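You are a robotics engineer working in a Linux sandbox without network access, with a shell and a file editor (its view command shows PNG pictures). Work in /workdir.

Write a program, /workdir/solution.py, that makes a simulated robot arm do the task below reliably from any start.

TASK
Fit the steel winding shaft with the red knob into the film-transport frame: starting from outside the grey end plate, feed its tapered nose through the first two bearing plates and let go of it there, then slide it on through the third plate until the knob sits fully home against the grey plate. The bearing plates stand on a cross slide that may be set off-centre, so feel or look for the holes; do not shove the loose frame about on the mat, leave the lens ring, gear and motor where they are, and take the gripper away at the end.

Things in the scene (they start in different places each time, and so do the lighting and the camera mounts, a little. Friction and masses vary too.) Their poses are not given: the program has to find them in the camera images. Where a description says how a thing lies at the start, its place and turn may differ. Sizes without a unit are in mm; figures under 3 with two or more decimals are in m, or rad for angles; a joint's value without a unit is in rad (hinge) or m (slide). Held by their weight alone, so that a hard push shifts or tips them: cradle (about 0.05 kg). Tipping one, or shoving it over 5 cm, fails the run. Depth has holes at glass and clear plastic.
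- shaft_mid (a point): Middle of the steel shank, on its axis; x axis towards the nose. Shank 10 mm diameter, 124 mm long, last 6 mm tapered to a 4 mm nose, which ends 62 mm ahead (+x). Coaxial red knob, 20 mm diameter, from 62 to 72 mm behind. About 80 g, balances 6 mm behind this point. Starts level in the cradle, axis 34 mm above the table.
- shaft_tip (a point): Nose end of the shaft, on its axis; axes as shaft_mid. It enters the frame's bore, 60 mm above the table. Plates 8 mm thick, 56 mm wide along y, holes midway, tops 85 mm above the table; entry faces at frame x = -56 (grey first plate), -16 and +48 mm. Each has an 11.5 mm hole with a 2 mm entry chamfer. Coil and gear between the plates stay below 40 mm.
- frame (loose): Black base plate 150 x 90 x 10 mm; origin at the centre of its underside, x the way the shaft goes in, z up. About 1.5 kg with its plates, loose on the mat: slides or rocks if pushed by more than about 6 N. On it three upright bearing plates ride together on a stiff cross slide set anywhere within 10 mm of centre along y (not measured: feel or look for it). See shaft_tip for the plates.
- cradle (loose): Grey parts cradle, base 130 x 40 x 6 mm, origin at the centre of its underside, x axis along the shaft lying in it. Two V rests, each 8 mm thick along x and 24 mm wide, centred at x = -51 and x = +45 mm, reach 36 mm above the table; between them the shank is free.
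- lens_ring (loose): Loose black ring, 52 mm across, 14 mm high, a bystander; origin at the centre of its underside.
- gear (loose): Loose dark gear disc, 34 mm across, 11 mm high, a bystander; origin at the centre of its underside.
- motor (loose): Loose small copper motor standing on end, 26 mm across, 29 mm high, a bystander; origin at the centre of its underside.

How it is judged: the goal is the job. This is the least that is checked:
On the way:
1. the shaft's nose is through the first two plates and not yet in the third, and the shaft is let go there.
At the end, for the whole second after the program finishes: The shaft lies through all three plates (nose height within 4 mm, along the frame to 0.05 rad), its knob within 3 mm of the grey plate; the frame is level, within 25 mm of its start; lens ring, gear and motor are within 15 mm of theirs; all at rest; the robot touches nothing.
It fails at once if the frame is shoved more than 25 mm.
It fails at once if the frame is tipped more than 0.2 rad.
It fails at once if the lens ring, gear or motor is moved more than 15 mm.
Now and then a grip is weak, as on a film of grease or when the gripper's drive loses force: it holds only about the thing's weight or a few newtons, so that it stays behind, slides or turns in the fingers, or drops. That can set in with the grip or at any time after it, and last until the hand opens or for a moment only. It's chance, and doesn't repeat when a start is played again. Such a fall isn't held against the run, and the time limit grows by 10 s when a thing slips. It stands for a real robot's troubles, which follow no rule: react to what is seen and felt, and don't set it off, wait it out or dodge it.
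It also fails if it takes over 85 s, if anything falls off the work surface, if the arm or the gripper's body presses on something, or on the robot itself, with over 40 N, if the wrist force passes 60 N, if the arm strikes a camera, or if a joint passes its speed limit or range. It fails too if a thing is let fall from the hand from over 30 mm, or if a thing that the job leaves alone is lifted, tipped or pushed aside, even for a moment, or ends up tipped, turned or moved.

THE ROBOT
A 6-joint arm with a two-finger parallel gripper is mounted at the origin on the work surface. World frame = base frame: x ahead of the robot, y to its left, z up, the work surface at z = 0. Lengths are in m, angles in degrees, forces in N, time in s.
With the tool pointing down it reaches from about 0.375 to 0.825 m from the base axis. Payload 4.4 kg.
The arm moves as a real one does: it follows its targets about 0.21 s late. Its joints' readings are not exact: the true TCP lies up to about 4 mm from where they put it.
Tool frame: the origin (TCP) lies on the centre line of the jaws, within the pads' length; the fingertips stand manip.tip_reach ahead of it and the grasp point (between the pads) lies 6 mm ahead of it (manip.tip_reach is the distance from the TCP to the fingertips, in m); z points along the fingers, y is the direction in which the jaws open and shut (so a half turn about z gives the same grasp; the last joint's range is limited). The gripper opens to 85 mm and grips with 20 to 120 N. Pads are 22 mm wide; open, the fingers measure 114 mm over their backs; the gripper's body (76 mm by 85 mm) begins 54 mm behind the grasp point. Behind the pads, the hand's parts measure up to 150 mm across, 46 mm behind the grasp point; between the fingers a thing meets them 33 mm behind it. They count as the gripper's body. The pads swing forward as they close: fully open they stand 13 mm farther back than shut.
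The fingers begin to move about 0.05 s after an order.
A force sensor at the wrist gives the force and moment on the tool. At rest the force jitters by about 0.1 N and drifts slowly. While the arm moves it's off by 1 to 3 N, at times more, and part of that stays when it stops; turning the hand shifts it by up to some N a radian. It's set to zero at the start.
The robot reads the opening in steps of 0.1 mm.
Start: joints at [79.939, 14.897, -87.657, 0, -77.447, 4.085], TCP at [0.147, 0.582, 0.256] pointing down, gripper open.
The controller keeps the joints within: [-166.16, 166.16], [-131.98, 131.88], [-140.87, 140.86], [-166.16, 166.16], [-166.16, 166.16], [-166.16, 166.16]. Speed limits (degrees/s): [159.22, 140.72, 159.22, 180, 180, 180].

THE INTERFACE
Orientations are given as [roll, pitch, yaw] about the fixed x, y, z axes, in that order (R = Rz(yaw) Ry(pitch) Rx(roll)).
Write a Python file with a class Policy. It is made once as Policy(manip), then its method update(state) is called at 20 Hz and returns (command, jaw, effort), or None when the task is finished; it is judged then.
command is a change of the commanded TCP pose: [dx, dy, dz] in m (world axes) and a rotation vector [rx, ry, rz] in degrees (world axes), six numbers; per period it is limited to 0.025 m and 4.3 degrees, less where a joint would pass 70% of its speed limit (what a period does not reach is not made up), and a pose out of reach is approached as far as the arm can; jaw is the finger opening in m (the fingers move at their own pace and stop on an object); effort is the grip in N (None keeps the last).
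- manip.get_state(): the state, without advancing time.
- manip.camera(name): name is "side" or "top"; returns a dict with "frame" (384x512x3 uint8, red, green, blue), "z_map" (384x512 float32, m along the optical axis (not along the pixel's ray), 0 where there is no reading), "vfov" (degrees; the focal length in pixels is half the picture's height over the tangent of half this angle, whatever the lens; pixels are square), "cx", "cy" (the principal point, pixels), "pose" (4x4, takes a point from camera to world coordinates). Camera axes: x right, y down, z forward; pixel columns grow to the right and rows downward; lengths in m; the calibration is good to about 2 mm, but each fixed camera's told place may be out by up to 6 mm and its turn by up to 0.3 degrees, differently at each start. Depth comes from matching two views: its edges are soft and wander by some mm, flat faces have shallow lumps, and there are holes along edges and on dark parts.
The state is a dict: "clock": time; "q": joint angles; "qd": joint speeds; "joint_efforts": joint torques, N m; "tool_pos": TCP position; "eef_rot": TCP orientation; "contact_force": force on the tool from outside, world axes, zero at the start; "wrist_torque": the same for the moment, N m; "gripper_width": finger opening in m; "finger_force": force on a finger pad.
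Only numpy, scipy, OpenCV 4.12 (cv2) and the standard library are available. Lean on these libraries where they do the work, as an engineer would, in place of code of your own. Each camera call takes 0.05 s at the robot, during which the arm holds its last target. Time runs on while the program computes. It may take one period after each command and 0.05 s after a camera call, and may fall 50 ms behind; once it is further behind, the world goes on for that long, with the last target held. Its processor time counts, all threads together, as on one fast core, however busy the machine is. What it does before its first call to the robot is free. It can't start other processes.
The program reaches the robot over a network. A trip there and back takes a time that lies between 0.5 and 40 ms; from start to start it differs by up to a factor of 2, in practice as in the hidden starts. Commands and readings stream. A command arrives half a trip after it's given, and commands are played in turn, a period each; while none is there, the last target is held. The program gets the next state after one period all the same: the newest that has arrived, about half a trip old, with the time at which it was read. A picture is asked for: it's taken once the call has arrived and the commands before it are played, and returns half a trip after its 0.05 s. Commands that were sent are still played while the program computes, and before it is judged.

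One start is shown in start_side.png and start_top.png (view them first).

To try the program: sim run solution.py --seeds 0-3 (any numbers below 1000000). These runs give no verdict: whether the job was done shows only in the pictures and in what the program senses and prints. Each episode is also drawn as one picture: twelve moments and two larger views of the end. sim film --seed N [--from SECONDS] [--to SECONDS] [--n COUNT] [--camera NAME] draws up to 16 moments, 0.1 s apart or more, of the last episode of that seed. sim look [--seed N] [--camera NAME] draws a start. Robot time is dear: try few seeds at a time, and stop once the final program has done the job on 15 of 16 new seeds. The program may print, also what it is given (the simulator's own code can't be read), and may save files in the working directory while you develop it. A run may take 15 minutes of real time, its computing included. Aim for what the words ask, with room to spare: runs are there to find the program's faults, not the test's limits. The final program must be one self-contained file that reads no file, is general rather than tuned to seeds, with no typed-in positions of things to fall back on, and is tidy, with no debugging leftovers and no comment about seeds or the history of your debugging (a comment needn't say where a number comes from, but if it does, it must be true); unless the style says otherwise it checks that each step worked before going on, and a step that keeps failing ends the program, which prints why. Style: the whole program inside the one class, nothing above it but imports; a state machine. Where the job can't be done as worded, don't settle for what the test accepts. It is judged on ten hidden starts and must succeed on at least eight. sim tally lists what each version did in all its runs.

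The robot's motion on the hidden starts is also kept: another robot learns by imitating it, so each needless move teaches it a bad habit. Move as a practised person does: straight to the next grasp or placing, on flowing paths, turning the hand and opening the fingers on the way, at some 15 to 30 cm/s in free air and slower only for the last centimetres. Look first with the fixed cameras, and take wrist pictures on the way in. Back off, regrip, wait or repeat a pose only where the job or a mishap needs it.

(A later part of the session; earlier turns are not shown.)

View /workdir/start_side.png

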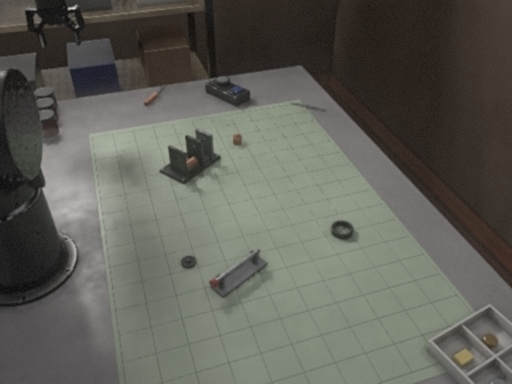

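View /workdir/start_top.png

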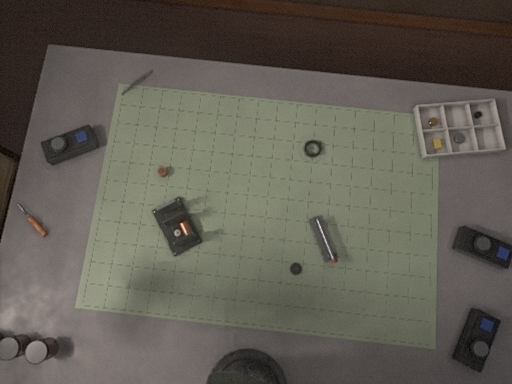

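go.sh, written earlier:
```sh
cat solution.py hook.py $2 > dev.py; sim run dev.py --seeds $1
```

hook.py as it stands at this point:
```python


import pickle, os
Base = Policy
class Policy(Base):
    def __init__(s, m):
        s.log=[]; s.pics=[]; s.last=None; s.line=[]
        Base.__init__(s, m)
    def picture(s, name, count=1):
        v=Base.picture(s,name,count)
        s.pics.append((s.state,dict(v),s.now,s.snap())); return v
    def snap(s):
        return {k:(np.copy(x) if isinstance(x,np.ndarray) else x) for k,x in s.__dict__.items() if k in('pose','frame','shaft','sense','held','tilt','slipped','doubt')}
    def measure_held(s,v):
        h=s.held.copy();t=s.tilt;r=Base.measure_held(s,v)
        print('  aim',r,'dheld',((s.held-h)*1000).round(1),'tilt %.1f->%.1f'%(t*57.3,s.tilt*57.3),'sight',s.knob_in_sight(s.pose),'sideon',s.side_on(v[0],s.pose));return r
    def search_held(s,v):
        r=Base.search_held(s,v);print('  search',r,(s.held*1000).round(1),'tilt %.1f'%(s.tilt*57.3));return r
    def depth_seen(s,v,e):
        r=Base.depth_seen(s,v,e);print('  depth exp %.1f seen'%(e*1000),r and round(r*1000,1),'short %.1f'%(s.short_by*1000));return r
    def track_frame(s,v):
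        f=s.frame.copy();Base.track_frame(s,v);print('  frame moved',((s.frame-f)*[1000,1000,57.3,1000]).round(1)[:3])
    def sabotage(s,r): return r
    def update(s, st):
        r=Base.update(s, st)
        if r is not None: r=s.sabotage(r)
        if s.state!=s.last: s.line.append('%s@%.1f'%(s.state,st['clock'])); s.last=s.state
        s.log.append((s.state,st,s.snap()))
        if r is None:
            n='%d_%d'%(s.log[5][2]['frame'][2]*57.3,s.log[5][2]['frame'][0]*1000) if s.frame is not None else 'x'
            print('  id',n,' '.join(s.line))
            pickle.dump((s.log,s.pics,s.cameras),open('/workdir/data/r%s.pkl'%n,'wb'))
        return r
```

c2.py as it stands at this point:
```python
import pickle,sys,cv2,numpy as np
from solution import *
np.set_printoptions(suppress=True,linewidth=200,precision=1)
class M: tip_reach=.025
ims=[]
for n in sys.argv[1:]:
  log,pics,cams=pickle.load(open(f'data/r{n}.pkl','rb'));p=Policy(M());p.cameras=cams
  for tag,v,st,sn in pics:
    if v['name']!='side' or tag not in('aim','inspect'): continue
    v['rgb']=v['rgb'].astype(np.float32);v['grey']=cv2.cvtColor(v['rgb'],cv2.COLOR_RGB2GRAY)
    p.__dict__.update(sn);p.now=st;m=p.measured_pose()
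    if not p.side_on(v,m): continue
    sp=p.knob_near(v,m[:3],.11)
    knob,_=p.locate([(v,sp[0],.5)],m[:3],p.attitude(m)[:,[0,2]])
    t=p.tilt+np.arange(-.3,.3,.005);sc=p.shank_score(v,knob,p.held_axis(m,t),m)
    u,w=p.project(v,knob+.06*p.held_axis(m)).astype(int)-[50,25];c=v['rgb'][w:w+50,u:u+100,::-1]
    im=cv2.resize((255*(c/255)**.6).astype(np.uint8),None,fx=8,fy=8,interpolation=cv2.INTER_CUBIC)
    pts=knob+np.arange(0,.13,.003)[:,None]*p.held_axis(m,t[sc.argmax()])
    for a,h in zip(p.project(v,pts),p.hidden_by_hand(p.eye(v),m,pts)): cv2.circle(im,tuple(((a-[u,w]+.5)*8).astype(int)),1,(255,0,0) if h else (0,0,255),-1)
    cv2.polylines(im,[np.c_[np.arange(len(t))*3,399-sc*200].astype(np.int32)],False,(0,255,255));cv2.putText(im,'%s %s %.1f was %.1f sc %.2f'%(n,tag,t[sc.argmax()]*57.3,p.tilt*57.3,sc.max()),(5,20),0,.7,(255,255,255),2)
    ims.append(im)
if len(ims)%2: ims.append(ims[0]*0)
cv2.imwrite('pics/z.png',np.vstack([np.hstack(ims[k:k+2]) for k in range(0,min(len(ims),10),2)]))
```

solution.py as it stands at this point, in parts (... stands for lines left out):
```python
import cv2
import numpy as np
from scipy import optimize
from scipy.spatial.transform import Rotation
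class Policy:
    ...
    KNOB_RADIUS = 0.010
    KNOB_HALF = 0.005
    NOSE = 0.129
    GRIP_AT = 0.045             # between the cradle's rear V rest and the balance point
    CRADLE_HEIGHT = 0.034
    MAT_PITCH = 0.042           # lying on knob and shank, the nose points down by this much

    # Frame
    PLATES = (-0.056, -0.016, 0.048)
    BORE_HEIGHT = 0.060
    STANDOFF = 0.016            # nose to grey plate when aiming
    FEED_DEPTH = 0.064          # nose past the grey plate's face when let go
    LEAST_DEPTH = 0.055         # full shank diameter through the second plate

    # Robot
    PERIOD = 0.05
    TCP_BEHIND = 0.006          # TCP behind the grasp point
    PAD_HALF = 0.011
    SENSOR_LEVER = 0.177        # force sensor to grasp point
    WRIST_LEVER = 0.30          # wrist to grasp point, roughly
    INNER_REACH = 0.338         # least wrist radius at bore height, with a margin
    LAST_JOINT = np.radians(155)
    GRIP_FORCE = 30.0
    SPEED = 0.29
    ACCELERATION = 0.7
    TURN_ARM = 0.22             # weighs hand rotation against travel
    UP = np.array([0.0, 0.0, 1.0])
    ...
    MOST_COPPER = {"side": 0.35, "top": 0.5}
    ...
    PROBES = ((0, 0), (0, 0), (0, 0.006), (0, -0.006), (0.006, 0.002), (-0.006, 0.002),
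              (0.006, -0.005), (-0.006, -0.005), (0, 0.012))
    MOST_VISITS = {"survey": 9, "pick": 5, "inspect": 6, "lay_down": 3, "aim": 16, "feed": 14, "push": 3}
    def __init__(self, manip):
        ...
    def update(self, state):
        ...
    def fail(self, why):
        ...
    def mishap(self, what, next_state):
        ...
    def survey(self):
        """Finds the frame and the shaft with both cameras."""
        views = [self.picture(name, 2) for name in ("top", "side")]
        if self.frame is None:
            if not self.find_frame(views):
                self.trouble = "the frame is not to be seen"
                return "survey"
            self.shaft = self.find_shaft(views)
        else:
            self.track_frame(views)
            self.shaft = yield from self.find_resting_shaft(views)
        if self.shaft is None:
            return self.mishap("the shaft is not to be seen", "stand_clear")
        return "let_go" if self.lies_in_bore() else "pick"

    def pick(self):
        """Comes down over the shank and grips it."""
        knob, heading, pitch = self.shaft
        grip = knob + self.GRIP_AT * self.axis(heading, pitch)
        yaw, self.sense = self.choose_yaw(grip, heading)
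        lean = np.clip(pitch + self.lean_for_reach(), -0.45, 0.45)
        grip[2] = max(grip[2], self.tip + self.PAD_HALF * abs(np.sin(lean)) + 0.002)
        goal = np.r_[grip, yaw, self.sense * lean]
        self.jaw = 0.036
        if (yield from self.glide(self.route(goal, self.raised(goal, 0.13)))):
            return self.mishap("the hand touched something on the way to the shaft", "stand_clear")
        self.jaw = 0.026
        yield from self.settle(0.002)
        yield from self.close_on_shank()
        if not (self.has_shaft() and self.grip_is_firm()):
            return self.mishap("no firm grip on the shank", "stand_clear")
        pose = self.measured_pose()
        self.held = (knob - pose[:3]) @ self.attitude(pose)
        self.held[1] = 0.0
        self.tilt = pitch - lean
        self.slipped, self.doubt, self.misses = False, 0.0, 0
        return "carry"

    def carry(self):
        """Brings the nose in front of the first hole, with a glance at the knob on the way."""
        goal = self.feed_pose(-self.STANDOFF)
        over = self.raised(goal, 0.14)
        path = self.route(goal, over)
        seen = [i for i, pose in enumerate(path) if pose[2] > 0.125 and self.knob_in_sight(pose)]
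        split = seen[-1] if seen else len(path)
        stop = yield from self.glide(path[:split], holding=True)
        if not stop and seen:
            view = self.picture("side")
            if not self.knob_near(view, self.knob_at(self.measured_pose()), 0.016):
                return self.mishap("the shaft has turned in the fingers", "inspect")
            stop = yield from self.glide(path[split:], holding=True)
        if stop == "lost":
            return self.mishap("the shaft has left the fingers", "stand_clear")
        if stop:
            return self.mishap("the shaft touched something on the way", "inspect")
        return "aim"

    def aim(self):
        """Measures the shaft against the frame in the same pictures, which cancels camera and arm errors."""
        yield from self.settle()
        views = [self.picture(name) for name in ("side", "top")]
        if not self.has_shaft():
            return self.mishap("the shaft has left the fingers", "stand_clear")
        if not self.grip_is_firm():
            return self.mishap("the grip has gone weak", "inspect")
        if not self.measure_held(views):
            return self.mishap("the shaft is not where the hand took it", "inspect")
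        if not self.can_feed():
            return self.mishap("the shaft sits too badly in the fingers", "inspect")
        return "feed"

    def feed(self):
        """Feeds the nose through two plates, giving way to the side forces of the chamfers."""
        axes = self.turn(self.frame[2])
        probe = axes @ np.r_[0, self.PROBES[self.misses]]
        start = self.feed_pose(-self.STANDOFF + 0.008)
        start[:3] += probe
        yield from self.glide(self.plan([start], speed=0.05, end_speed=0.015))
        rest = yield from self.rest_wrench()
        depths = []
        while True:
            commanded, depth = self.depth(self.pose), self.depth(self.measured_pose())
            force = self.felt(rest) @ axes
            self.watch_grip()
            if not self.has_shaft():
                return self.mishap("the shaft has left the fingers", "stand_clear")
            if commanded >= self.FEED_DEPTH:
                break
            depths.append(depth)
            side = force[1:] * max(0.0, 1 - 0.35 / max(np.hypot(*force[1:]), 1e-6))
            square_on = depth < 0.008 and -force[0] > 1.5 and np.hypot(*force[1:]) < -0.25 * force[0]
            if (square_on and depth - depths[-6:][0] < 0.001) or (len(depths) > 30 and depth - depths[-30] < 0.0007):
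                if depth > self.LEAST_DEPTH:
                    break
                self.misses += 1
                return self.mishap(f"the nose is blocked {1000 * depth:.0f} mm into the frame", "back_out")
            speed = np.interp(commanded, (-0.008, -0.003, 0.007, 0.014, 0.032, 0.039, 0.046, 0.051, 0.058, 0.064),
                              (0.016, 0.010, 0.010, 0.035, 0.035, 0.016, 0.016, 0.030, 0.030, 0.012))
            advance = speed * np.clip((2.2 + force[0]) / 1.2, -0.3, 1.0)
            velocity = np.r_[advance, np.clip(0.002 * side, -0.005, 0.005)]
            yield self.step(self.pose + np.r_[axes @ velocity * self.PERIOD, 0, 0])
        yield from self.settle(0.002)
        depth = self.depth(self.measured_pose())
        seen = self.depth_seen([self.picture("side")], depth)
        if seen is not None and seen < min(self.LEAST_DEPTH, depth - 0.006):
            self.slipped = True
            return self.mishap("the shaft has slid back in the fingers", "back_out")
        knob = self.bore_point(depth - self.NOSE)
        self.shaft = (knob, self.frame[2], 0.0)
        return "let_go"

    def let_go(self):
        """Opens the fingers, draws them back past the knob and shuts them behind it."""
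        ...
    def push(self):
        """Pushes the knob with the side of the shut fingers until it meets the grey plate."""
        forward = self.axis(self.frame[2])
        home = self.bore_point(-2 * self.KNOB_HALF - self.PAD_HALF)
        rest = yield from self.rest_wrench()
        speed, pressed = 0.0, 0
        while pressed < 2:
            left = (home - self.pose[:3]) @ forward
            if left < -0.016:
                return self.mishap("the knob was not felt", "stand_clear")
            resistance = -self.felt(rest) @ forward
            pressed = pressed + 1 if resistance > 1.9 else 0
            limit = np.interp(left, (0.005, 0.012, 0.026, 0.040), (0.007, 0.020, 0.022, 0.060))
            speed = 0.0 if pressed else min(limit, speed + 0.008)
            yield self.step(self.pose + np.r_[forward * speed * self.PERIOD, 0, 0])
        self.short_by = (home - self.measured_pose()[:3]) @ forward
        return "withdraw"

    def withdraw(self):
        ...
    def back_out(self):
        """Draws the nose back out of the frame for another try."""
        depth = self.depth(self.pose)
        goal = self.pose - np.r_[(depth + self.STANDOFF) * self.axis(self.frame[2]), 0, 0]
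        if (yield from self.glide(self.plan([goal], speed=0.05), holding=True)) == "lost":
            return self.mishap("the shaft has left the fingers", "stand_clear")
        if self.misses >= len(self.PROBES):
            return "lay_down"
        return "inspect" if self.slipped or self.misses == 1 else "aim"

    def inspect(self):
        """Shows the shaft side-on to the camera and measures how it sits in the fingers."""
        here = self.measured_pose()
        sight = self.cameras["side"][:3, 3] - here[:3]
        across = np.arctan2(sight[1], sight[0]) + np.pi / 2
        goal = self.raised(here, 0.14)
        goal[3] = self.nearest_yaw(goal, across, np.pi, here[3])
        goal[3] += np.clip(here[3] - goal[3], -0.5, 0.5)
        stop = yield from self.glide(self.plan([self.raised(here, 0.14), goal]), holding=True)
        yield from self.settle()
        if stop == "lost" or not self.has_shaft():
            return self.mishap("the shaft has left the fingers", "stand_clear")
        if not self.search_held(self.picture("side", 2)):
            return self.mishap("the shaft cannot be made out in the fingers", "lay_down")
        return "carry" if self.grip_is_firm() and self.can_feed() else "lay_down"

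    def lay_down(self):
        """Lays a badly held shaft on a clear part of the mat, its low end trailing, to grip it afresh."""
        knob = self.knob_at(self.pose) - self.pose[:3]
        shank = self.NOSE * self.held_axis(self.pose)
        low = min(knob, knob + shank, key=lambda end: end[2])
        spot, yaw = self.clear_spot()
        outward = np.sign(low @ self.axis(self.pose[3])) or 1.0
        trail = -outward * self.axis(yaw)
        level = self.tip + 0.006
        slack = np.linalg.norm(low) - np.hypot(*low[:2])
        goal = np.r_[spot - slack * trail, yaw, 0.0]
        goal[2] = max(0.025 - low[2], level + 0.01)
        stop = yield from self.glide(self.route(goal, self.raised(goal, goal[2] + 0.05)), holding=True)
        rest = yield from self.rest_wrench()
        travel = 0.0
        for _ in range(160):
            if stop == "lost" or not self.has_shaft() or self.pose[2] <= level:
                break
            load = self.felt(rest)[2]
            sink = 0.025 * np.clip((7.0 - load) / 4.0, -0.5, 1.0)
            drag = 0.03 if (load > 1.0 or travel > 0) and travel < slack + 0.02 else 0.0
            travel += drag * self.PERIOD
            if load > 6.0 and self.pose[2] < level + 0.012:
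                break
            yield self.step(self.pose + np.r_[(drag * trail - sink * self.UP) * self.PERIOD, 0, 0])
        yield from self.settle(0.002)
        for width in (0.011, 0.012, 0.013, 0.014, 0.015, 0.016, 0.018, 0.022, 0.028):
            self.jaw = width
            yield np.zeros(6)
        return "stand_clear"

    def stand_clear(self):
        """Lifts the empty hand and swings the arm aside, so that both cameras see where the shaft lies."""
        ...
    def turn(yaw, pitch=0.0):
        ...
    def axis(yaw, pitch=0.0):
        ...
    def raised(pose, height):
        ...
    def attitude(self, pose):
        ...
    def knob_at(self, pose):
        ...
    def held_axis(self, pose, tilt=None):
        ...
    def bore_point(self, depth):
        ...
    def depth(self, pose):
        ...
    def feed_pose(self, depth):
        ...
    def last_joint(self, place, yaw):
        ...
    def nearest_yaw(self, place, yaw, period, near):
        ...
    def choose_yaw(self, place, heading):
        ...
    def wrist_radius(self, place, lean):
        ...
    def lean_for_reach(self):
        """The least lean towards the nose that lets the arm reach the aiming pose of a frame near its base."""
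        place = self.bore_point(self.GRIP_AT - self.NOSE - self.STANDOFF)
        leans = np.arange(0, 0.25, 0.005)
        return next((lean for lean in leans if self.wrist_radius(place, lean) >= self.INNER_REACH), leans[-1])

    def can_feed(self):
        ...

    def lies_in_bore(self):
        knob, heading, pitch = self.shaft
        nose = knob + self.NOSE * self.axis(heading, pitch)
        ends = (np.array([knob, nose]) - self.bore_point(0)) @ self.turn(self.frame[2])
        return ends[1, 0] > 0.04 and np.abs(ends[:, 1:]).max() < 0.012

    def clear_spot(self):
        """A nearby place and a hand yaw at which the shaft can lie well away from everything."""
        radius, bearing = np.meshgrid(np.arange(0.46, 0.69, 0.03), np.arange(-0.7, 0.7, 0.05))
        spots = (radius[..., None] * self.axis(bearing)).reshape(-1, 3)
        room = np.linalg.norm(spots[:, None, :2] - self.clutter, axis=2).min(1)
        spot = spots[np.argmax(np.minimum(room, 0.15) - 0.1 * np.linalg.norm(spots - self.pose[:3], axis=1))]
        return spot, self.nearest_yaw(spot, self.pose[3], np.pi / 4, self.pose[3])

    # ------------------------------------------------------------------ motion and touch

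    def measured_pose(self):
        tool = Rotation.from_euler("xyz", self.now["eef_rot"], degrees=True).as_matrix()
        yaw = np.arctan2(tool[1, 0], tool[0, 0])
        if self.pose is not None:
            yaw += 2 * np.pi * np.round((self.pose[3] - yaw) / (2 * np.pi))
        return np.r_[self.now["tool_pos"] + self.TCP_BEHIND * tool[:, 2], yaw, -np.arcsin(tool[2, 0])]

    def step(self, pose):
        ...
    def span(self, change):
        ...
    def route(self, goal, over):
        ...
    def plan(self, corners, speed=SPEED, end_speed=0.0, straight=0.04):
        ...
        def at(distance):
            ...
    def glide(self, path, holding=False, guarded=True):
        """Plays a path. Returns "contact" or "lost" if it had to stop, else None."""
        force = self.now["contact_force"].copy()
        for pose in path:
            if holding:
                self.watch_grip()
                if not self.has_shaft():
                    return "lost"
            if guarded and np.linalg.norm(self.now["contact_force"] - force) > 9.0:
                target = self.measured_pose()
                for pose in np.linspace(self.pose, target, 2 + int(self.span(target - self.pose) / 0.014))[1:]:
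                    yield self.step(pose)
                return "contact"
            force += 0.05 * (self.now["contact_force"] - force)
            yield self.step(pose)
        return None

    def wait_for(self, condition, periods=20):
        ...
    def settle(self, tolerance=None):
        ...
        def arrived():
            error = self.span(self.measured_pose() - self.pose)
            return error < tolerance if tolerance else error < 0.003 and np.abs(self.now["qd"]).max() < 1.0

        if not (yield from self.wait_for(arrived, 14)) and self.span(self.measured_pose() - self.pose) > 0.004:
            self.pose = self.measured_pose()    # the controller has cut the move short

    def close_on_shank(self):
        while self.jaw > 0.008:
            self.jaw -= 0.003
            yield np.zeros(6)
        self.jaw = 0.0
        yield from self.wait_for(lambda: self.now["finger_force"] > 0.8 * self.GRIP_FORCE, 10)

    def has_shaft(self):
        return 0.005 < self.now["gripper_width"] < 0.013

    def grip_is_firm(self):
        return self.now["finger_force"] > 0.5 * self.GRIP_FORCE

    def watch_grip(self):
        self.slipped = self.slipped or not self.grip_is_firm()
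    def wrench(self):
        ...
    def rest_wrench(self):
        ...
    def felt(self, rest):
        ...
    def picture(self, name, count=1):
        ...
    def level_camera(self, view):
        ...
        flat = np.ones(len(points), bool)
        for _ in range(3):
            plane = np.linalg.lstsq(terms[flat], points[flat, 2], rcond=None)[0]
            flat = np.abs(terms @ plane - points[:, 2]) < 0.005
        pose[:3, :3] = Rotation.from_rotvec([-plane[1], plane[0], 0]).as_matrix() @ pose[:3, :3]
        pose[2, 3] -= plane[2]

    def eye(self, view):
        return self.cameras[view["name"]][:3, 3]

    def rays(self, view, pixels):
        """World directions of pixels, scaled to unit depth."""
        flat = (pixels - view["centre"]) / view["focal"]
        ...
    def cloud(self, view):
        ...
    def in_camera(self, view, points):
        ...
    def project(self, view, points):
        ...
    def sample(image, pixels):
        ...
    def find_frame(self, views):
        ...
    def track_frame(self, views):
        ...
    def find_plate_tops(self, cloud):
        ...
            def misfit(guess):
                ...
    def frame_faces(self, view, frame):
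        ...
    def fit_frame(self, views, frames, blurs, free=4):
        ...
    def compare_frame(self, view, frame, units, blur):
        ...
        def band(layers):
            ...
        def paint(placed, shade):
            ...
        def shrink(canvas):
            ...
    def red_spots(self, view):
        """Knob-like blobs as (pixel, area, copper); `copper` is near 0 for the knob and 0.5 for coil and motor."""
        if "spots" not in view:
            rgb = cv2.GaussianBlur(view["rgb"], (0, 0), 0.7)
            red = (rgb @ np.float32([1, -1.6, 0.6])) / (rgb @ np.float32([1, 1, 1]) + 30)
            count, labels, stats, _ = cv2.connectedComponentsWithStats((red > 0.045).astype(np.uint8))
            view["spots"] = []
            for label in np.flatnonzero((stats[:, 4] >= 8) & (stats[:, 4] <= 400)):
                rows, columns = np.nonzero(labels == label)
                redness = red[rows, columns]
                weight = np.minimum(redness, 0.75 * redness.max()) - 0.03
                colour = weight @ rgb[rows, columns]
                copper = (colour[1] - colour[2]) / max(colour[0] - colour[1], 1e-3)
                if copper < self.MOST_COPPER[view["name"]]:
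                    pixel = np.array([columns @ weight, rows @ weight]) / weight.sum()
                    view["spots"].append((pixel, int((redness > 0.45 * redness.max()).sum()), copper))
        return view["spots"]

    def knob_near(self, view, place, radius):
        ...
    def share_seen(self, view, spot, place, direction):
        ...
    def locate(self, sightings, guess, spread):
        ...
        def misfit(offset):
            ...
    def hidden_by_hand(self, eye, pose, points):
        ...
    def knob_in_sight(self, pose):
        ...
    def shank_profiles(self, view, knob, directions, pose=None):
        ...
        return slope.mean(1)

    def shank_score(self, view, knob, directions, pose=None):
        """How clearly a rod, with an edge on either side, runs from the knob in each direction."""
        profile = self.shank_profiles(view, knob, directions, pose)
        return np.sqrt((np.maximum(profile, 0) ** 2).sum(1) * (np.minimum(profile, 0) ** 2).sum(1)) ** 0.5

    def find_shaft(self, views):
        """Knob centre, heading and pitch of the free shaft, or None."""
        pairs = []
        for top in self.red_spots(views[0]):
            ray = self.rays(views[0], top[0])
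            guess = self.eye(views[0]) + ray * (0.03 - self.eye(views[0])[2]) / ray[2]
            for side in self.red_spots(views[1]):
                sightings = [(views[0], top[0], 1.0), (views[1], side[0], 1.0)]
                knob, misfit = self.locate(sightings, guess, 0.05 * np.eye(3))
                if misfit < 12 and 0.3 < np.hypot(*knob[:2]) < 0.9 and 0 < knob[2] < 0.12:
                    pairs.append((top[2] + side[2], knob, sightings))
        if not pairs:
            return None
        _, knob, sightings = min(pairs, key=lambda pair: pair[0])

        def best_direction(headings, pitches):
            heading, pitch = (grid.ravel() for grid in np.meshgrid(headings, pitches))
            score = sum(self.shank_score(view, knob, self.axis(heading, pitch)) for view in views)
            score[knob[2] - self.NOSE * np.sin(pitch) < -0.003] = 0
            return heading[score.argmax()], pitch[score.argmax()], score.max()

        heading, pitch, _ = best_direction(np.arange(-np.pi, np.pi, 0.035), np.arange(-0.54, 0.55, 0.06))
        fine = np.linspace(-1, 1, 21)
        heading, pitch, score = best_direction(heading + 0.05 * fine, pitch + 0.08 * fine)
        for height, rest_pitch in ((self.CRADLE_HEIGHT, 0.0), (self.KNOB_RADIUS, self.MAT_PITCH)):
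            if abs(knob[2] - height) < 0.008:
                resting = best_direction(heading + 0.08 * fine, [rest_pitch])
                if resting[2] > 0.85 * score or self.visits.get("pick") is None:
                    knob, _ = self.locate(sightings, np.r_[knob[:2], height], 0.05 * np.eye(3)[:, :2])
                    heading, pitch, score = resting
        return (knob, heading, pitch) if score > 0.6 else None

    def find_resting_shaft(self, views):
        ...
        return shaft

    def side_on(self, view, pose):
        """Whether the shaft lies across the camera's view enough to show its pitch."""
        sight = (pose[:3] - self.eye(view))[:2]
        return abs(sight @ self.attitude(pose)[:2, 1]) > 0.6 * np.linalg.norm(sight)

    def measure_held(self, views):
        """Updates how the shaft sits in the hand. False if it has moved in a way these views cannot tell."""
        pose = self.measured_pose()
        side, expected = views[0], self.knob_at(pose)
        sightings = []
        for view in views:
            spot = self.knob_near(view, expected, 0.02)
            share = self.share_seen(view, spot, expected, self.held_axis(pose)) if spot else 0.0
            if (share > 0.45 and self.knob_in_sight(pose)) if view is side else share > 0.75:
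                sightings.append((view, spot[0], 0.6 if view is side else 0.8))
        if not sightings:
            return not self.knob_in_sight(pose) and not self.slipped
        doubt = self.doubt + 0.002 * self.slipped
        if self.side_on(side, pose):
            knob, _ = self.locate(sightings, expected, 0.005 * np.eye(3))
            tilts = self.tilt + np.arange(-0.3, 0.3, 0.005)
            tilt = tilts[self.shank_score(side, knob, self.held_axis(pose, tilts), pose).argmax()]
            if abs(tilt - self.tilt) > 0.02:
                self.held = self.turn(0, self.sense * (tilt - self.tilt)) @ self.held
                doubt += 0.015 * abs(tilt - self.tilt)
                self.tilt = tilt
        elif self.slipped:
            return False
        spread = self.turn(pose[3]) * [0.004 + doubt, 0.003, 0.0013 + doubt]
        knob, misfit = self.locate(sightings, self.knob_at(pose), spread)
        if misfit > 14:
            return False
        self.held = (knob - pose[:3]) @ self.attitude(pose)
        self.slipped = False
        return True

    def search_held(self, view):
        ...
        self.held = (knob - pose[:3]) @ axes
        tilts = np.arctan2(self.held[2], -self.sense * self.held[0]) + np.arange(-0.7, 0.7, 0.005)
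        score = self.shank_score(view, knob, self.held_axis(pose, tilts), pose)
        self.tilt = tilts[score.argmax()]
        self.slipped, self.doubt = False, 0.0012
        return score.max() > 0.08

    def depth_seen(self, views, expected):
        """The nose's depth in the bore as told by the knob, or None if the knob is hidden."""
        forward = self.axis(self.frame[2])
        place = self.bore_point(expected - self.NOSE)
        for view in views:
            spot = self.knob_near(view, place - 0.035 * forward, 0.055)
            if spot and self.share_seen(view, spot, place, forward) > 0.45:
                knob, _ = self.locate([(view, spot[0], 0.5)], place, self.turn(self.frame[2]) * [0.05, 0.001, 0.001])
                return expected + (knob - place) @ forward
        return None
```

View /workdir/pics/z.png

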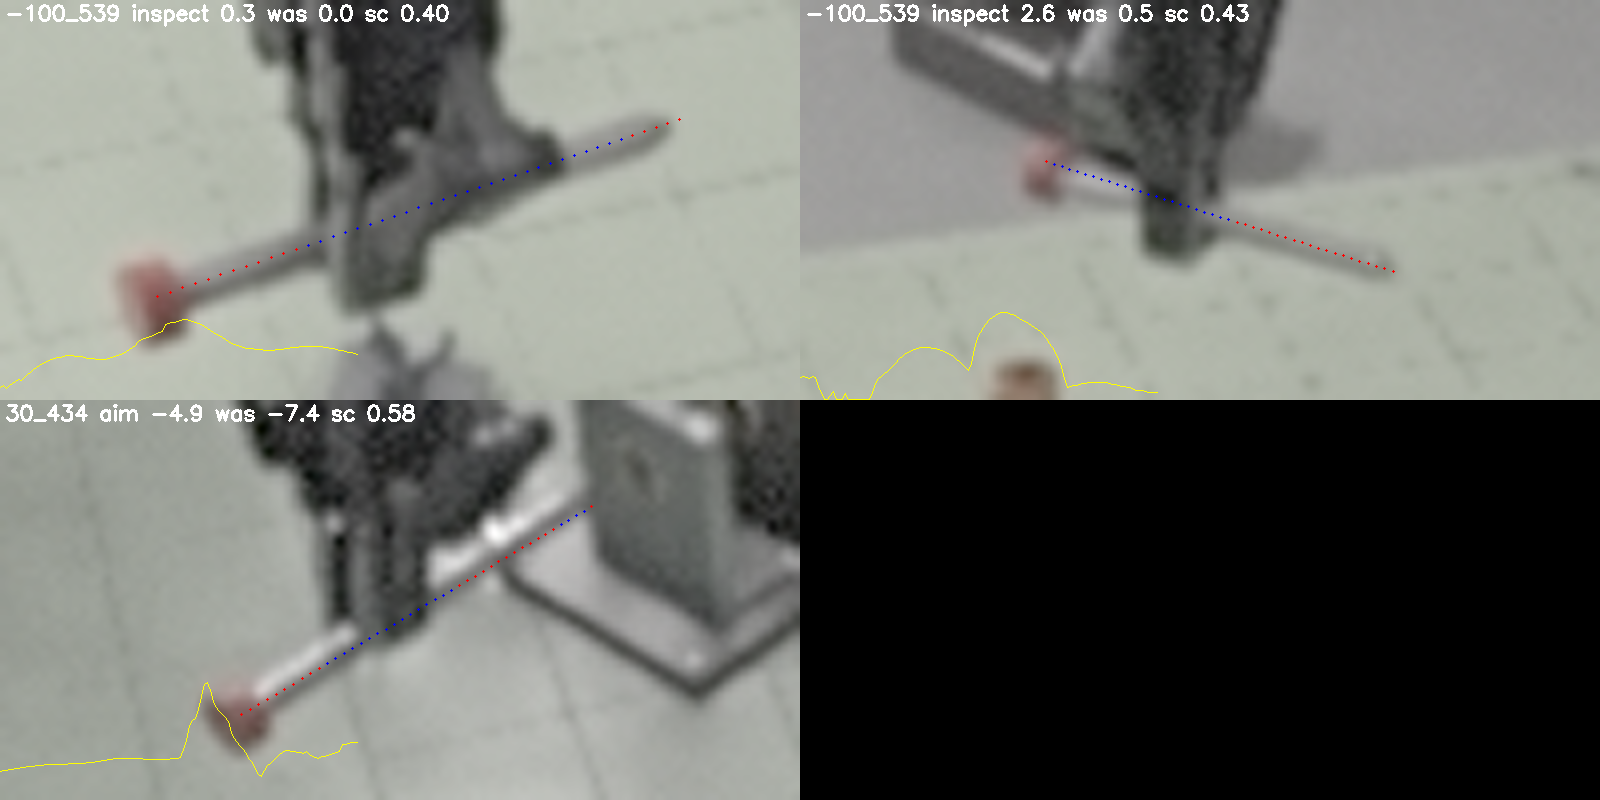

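```bash
cd /workdir; python3 - <<'E'
import re
s=open('solution.py').read()
def rep(a,b):
    global s
    assert s.count(a)==1,(s.count(a),a); s=s.replace(a,b)
def meth(name,new):
    global s
    m=re.search(r'    def %s\(self.*?(?=\n\n    (def |@|# ---)|\Z)'%name,s,re.S); s=s[:m.start()]+new.strip('\n')+s[m.end():]
rep("STANDOFF = 0.016 ","STANDOFF = 0.020 ")
rep("    INNER_REACH","    WRIST_TUBES = ((0.118, 0.150, 0.0345), (0.190, 0.280, 0.0290))  # from, to behind the grasp point; radius in depth\n    INNER_REACH")
rep("self.shaft = self.find_shaft(views)\n        else:","self.shaft = self.find_shaft(views, untouched=True)\n        else:")
rep('''    def find_shaft(self, views):
        """Knob centre, heading and pitch of the free shaft, or None."""''','''    def find_shaft(self, views, untouched=False):
        """Knob centre, heading and pitch of the free shaft, or None."""''')
rep('self.visits.get("pick") is None','untouched')
meth('pick','''
    def pick(self):
        """Comes down over the shank, with a picture on the way to centre the fingers, and grips it."""
        knob, heading, pitch = self.shaft
        grip = knob + self.GRIP_AT * self.axis(heading, pitch)
        yaw, self.sense = self.choose_yaw(grip, heading)
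        lean = np.clip(pitch + self.lean_for_reach(), -0.45, 0.45)
        grip[2] = max(grip[2], self.tip + self.PAD_HALF * abs(np.sin(lean)) + 0.001)
        goal = np.r_[grip, yaw, self.sense * lean]
        self.jaw = 0.038
        path = self.route(goal, self.raised(goal, 0.13))
        last = path[-6:]
        stop = yield from self.glide(path[:-6])
        if not stop:
            shift = self.align_cameras(self.picture("side"))
            last[:, :2] += np.minimum(np.arange(1, 7) / 3, 1)[:, None] * shift
            stop = yield from self.glide(last)
        if stop and self.measured_pose()[2] > goal[2] + 0.005:
            return self.mishap("the hand touched something on the way to the shaft", "stand_clear")
        self.jaw = 0.024
        yield from self.settle(0.003)
        yield from self.close_on_shank()
        if not (self.has_shaft() and self.grip_is_firm()):
            return self.mishap("no firm grip on the shank", "stand_clear")
        pose = self.measured_pose()
        self.held = (self.shaft[0] - pose[:3]) @ self.attitude(pose) * [1, 0, 1]
        self.tilt = pitch - lean
        self.slipped, self.doubt, self.misses = False, 0.0, 0
        return "carry"
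''')
meth('close_on_shank','''
    def close_on_shank(self):
        """Shuts the fingers gently, with the height frozen so that the shaft is not pressed onto its support."""
        yield self.step(self.raised(self.pose, self.measured_pose()[2]))
        while self.jaw > 0.008:
            self.jaw -= 0.003
            yield np.zeros(6)
        self.jaw = 0.0
        yield from self.wait_for(lambda: self.now["finger_force"] > 0.8 * self.GRIP_FORCE, 10)
''')
meth('aim','''
    def aim(self):
        """Measures hand and knob in the cameras that measured the frame, which cancels camera and arm errors."""
        yield from self.settle()
        views = [self.picture(name) for name in ("side", "top")]
        self.align_cameras(views[0])
        self.watch_grip()
        if not self.has_shaft():
            return self.mishap("the shaft has left the fingers", "stand_clear")
        if self.slipped or not self.check_knob(views):
            return self.mishap("the shaft may have moved in the fingers", "inspect")
        return "feed"
''')
meth('feed','''
    def feed(self):
        """Feeds the nose through two plates, giving way to the side forces of the chamfers."""
        axes = self.turn(self.frame[2])
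        offset = (self.feed_pose(0.0) - self.pose)[:3] @ axes + np.r_[0, self.PROBES[self.misses]]
        free, depths = [], []
        while True:
            commanded, depth = self.depth(self.pose), self.depth(self.measured_pose())
            if depth < -0.007 or not free:
                free.append(self.wrench())
            force = self.felt(np.mean(free[-8:], 0)) @ axes
            self.watch_grip()
            if not self.has_shaft():
                return self.mishap("the shaft has left the fingers", "stand_clear")
            if commanded >= self.FEED_DEPTH:
                break
            depths.append(depth)
            sideways = np.hypot(*force[1:])
            square_on = depth < 0.008 and -force[0] > max(1.5, 4 * sideways) and depth - depths[-6:][0] < 0.001
            if square_on or (len(depths) > 30 and depth - depths[-30] < 0.001):
                if depth > self.LEAST_DEPTH:
                    break
                self.misses += 1
                return self.mishap(f"the nose is blocked {1000 * depth:.0f} mm into the frame", "back_out")
            advance = np.interp(commanded, *zip(*self.FEED_SPEEDS)) * np.clip((2.2 + force[0]) / 1.2, -0.3, 1.0)
            give = np.clip(0.002 * force[1:] * (1 - 0.35 / max(sideways, 0.35)), -0.005, 0.005)
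            move = np.r_[advance, give] * self.PERIOD + offset * [0, 0.35, 0.35]
            offset *= 0.65
            yield self.step(self.pose + np.r_[axes @ move, 0, 0])
        yield from self.settle(0.002)
        depth = self.depth(self.measured_pose())
        seen = self.depth_seen([self.picture("side")], depth)
        if seen is not None and seen < min(self.LEAST_DEPTH, depth - 0.006):
            self.slipped = True
            return self.mishap("the shaft has slid back in the fingers", "back_out")
        return "let_go"
''')
rep("    # Robot\n","""    # Feed speed against the nose's depth: slow where it meets the two chamfers
    FEED_SPEEDS = ((-0.009, 0.030), (-0.002, 0.011), (0.008, 0.011), (0.014, 0.040), (0.033, 0.040),
                   (0.040, 0.018), (0.047, 0.018), (0.052, 0.035), (0.058, 0.035), (0.064, 0.015))

    # Robot
""")
rep("""        goal = self.pose - np.r_[(depth + self.STANDOFF) * self.axis(self.frame[2]), 0, 0]
""","""        goal = self.pose - np.r_[(depth + self.STANDOFF) * self.axis(self.frame[2]), 0, 0]
""")
rep("self.plan([goal], speed=0.05)","self.plan([goal], speed=0.07)")
meth('inspect','''
    def inspect(self):
        """Shows the shaft side-on to the camera over bare mat, and measures how it sits in the fingers."""
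        goal = self.clear_spot()
        stop = yield from self.glide(self.route(goal, goal), holding=True)
        yield from self.settle()
        if stop == "lost" or not self.has_shaft():
            return self.mishap("the shaft has left the fingers", "stand_clear")
        view = self.picture("side", 2)
        self.align_cameras(view)
        if not self.measure_held(view):
            return self.mishap("the shaft cannot be made out in the fingers", "lay_down")
        if not (self.grip_is_firm() and self.can_feed()) or self.misses >= len(self.PROBES):
            return self.mishap("the shaft needs a fresh grip", "lay_down")
        return "carry"
''')
rep("""        if self.misses >= len(self.PROBES):
            return "lay_down"
        return "inspect" if self.slipped or self.misses == 1 else "aim\"""","""        return "inspect" if self.slipped or self.misses in (1, len(self.PROBES)) else "aim\"""")
meth('lay_down','''
    def lay_down(self):
        """Lays a badly held shaft on the mat below, its low end trailing, to grip it afresh."""
        knob = self.knob_at(self.pose) - self.pose[:3]
        low = min(knob, knob + self.NOSE * self.held_axis(self.pose), key=lambda end: end[2])
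        along = self.axis(self.pose[3])
        trail = -along if low @ along > 0 else along
        slack = np.linalg.norm(low) - np.hypot(*low[:2])
        level = self.tip + 0.003
        goal = self.pose.copy()
        goal[2] = min(goal[2], max(0.02 - low[2], level + 0.01))
        yield from self.glide(self.plan([goal], speed=0.15), holding=True)
        yield from self.settle(0.003)
        rest = yield from self.rest_wrench()
        travel = 0.0
        for _ in range(160):
            load = self.felt(rest)[2]
            if not self.has_shaft() or self.pose[2] <= level or (load > 7.0 and self.pose[2] < level + 0.015):
                break
            sink = 0.025 * np.clip((8.0 - load) / 5.0, -0.5, 1.0)
            drag = 0.03 if self.pose[2] + low[2] < 0.01 and travel < slack else 0.0
            travel += drag * self.PERIOD
            yield self.step(self.pose + np.r_[(drag * trail - sink * self.UP) * self.PERIOD, 0, 0])
        yield from self.settle(0.002)
        for self.jaw in np.r_[np.arange(0.010, 0.016, 0.001), 0.02, 0.028]:
            yield np.zeros(6)
        return "stand_clear"
''')
meth('clear_spot','''
    def clear_spot(self):
        """A nearby pose, side-on to the side camera, with bare mat under the shaft and behind it."""
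        radius, bearing = np.meshgrid(np.arange(0.44, 0.69, 0.03), np.arange(-0.7, 0.4, 0.05))
        spots = (radius[..., None] * self.axis(bearing)).reshape(-1, 3) + 0.125 * self.UP
        sights = spots - self.cameras["side"][:3, 3]
        behind = spots - sights * spots[:, 2:] / sights[:, 2:]
        room = [np.linalg.norm(places[:, None, :2] - self.clutter, axis=2).min(1) for places in (spots, behind)]
        merit = np.minimum(room[0], 0.14) + 0.5 * np.minimum(room[1], 0.10)
        best = np.argmax(merit - 0.08 * np.linalg.norm(spots - self.pose[:3], axis=1))
        across = np.arctan2(sights[best, 1], sights[best, 0]) + np.pi / 2
        return np.r_[spots[best], self.nearest_yaw(spots[best], across, np.pi, self.pose[3]), 0.0]
''')
rep('''        force = self.now["contact_force"].copy()
        for pose in path:''','''        force, start = self.now["contact_force"].copy(), self.now["tool_pos"]
        for pose in path:
            lifting_off = holding and np.linalg.norm(self.now["tool_pos"] - start) < 0.005''')
rep('''force += 0.05 * (self.now["contact_force"] - force)''','''force += (0.05 + 0.95 * lifting_off) * (self.now["contact_force"] - force)''')
rep('''if guarded and np.linalg.norm(''','''if guarded and not lifting_off and np.linalg.norm(''')
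rep('''    def eye(self, view):''','''    def align_cameras(self, view):
        """Shifts the cameras, and all they have measured, so that the wrist is seen where the arm reports it."""
        pose = self.measured_pose()
        axes = self.attitude(pose)
        points = (self.cloud(view).reshape(-1, 3) - pose[:3]) @ axes
        facing = ((self.eye(view) - pose[:3]) @ axes)[:2]
        near = points[(np.hypot(points[:, 0], points[:, 1]) < 0.05) & (points[:, :2] @ facing > 0)]
        radii = np.zeros(len(near))
        for low, high, radius in self.WRIST_TUBES:
            radii[(near[:, 2] > low) & (near[:, 2] < high)] = radius
        near, radii = near[radii > 0, :2], radii[radii > 0]
        if len(near) < 150:
            return np.zeros(2)
        fit = optimize.least_squares(lambda centre: 1000 * (np.hypot(*(near - centre).T) - radii), np.zeros(2),
                                     loss="cauchy", f_scale=3.0, x_scale=0.001)
        shift = -np.clip(axes[:2, :2] @ fit.x, -0.012, 0.012)
        for camera in self.cameras.values():
            camera[:2, 3] += shift
        self.frame[:2] += shift
        self.shaft[0][:2] += shift
        return shift

    def eye(self, view):''')
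m=re.search(r'    def side_on\(self.*?(?=    def depth_seen)',s,re.S)
s=s[:m.start()]+'''    def check_knob(self, views):
        """Refines the knob's place in the hand. False if it is too far off for the shaft not to have slipped."""
        pose = self.measured_pose()
        expected = self.knob_at(pose)
        sightings = []
        for view in views:
            spot = self.knob_near(view, expected, 0.02)
            share = self.share_seen(view, spot, expected, self.held_axis(pose)) if spot else 0.0
            if view["name"] == "top":
                if share > 0.75:
                    sightings.append((view, spot[0], 1.0))
            elif self.knob_in_sight(pose):
                if share < 0.35:
                    return False
                sightings.append((view, spot[0], 0.7))
        spread = self.turn(pose[3]) * np.add([0.002, 0.0015, 0.0012], self.doubt)
        knob, misfit = self.locate(sightings, expected, spread)
        if misfit > 11:
            return False
        self.held = (knob - pose[:3]) @ self.attitude(pose)
        return True

    def measure_held(self, view):
        """Measures from scratch how the shaft sits in the fingers, seen side-on. False if it cannot be made out."""
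        pose = self.measured_pose()
        spot = self.knob_near(view, pose[:3], 0.12)
        if not spot:
            return False
        axes = self.attitude(pose)
        knob, _ = self.locate([(view, spot[0], 0.5)], pose[:3], axes[:, [0, 2]])
        self.held = (knob - pose[:3]) @ axes
        tilts = np.arctan2(self.held[2], -self.sense * self.held[0]) + np.arange(-0.6, 0.6, 0.004)
        score = self.shank_score(view, knob, self.held_axis(pose, tilts), pose)
        self.tilt = tilts[score.argmax()]
        self.slipped, self.doubt = False, 0.001
        return score.max() > 0.1

'''+s[m.end():]
rep("""            red = (rgb @ np.float32([1, -1.6, 0.6])) / (rgb @ np.float32([1, 1, 1]) + 30)
            count, labels, stats, _ = cv2.connectedComponentsWithStats((red > 0.045).astype(np.uint8))""","""            red = rgb @ np.float32([1, -1.6, 0.6])
            reddish = red > 0.045 * (rgb @ np.float32([1, 1, 1]) + 30)
            _, labels, stats, _ = cv2.connectedComponentsWithStats(reddish.astype(np.uint8))""")
rep("weight = np.minimum(redness, 0.75 * redness.max()) - 0.03","weight = np.clip(redness / redness.max(), 0.25, 0.7) - 0.25")
rep("limit = np.interp(left, (0.005, 0.012, 0.026, 0.040), (0.007, 0.020, 0.022, 0.060))","limit = np.interp(left, (0.003, 0.010, 0.024, 0.036), (0.007, 0.025, 0.025, 0.060))")
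rep("if left < -0.016:","if left < -0.012:")
open('solution.py','w').write(s)

h=open('hook.py').read()
h=h.replace("s.pics.append((s.state,dict(v),s.now,s.snap()))","s.pics.append((s.state,dict(name=name,focal=v['focal'],centre=v['centre'],rgb=v['rgb'].round().astype(np.uint8),depth=(v['depth']*1e4).astype(np.uint16),cam=s.cameras[name].copy()),s.now,s.snap()))")
a=h.index("    def measure_held");b=h.index("    def depth_seen")
h=h[:a]+'''    def check_knob(s,v):
        h=s.held.copy();r=Base.check_knob(s,v)
        print('  aim',r,'held',(h*1000).round(1),'d',((s.held-h)*1000).round(1),'misfit %.1f n %d'%s.mf,'sight',s.knob_in_sight(s.pose));return r
    def locate(s,a,b,c):
        r=Base.locate(s,a,b,c);s.mf=(r[1],len(a));return r
    def measure_held(s,v):
        t=s.tilt;r=Base.measure_held(s,v);print('  measure',r,(s.held*1000).round(1),'tilt %.1f->%.1f'%(t*57.3,s.tilt*57.3));return r
    def align_cameras(s,v):
        r=Base.align_cameras(s,v);print('  align',s.state,(r*1000).round(1));return r
'''+h[b:]
h=h.replace("        if r is None:\n","        if st['clock']>80: r=None\n        if r is None:\n").replace("s.pics,s.cameras)","s.pics[:55],s.cameras)")
open('hook.py','w').write(h)
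c=open('c2.py').read()
c=c.replace("v['rgb']=v['rgb'].astype","p.cameras['side']=v['cam'];v['rgb']=v['rgb'].astype").replace("    if not p.side_on(v,m): continue\n","").replace("tag not in('aim','inspect')","tag!='inspect'")
open('c2.py','w').write(c)
E
OMP_NUM_THREADS=1 python3 t4.py | grep -v '^ *$' | cut -c1-150; rm data/r*; sh go.sh 4-5
```

```text
0 [557.3  54.   63.5   6.3] [ 0.8 -0.2] [ 469.5 -386.6   34. ] [41.2  0. ] [1.17 1.52] 0.4 [np.float64(1.0), np.float64(0.72)] 0.69 0.34 0.0 2414
     tri [ 0.4  0.6 -2. ]
1 [603.  191.4 -96.7  -3. ] [-2.4  3.8] [ 442.4 -375.8   34. ] [36.4  0. ] [0.97 1.39] 0.43 [np.float64(0.96), np.float64(0.75)] 0.58 0.66 0.0 2367
     tri [-0.3 -0.5  1.5]
2 [434.7 120.9  30.   -8.3] [-0.7 -2.8] [ 370.8 -286.2   34. ] [67.9  0. ] [1.02 1.38] 0.24 [np.float64(0.89), np.float64(0.74)] 0.62 0.3 0.14 2541
     tri [-0.6 -1.5  4.4]
3 [549.7  80.   79.7   2.6] [ 0.6 -1.8] [ 574.7 -289.5   34. ] [48.9  0. ] [0.92 1.6 ] 0.33 [np.float64(1.15), np.float64(0.83)] 0.48 0.29 0.0 2178
     tri [ 0.4  0.4 -1.3]
4 [523.8 221.2  84.5   2.5] [1.3 3.1] [ 499.3 -201.8   34. ] [71.5  0. ] [1.16 1.44] 0.44 [np.float64(1.03), np.float64(0.77)] 0.45 0.31 0.0 2447
     tri [-0.6 -1.1  3. ]
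5 [472.  202.4 -18.5  -3.7] [-0.8 -0.8] [ 473.9 -386.5   34. ] [26.  0.] [1.45 1.18] 0.31 [np.float64(1.2), np.float64(0.67)] 0.46 0.3 0.0 2533
     tri [-0.6 -0.7  2.6]
6 [555.9  68.5  15.1  -7.7] [0.9 2.9] [ 475.9 -398.2   34. ] [7.9 0. ] [1.04 1.3 ] 0.35 [np.float64(1.12), np.float64(0.64)] 0.47 0.4 0.0 2264
     tri [-0.5 -0.6  2.2]
7 [ 540.   115.1 -101.     9.4] [-1.7  0.1] [ 434.5 -325.9   34. ] [60.6  0. ] [1.03 1.46] 0.29 [np.float64(0.69), np.float64(0.71)] 0.46 0.25 0.0 255
     tri [-0.5 -0.9  2.7]
seed 4: ran (30.99 s, 0.35 s of it while the program computed)
  peaks (forces smoothed over 0.04 s; joint_speed as a share of its limit): {'wrist_N': 4.0, 'joint_speed': 0.43}
  printed:
      align pick [1.2 1.7]
      align aim [1.  1.9]
    7.4 s: the shaft may have moved in the fingers
      align inspect [ 1.8 -1. ]
      measure False [-44.9   0.   -1.4] tilt 0.0->0.0
    9.9 s: the shaft cannot be made out in the fingers
      frame moved [ 0. -0.  0.]
      align pick [-1.5 -1.6]
      align aim [-1.7  3. ]
      aim True held [-43.7   0.  -14. ] d [2.5 0.3 0.4] misfit 3.5 n 2 sight True
      depth exp 62.4 seen 62.1 short 0.0
      frame moved [-0.   1.1  0.2]
      depth exp 124.0 seen 122.8 short 1.8
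      id 84_523 pick@0.0 carry@5.0 aim@7.0 inspect@7.3 lay_down@9.7 stand_clear@12.1 survey@14.5 pick@15.1 carry@18.2 aim@20.4 feed@20.8 let_go@24.6 push@26.0 withdraw@28.5 done@29.6
seed 5: ran (19.82 s, 0.23 s of it while the program computed)
  peaks (forces smoothed over 0.04 s; joint_speed as a share of its limit): {'wrist_N': 6.13, 'joint_speed': 0.24}
  printed:
      align pick [ 0.2 -1.8]
      align aim [1.  1.8]
      aim True held [-44.9  -0.   -1.3] d [0.2 1.  0.7] misfit 2.0 n 1 sight True
      depth exp 63.0 seen None short 0.0
      frame moved [ 0.9  0.7 -0.4]
      depth exp 124.0 seen 128.7 short -0.4
      id 15_555 pick@0.0 carry@5.7 aim@8.4 feed@8.8 let_go@12.8 push@14.2 withdraw@17.2 done@18.4
seed 4 drawn, picture: /workdir/pics/film_16_4.png
seed 5 drawn, picture: /workdir/pics/film_16_5.png
2 run
```

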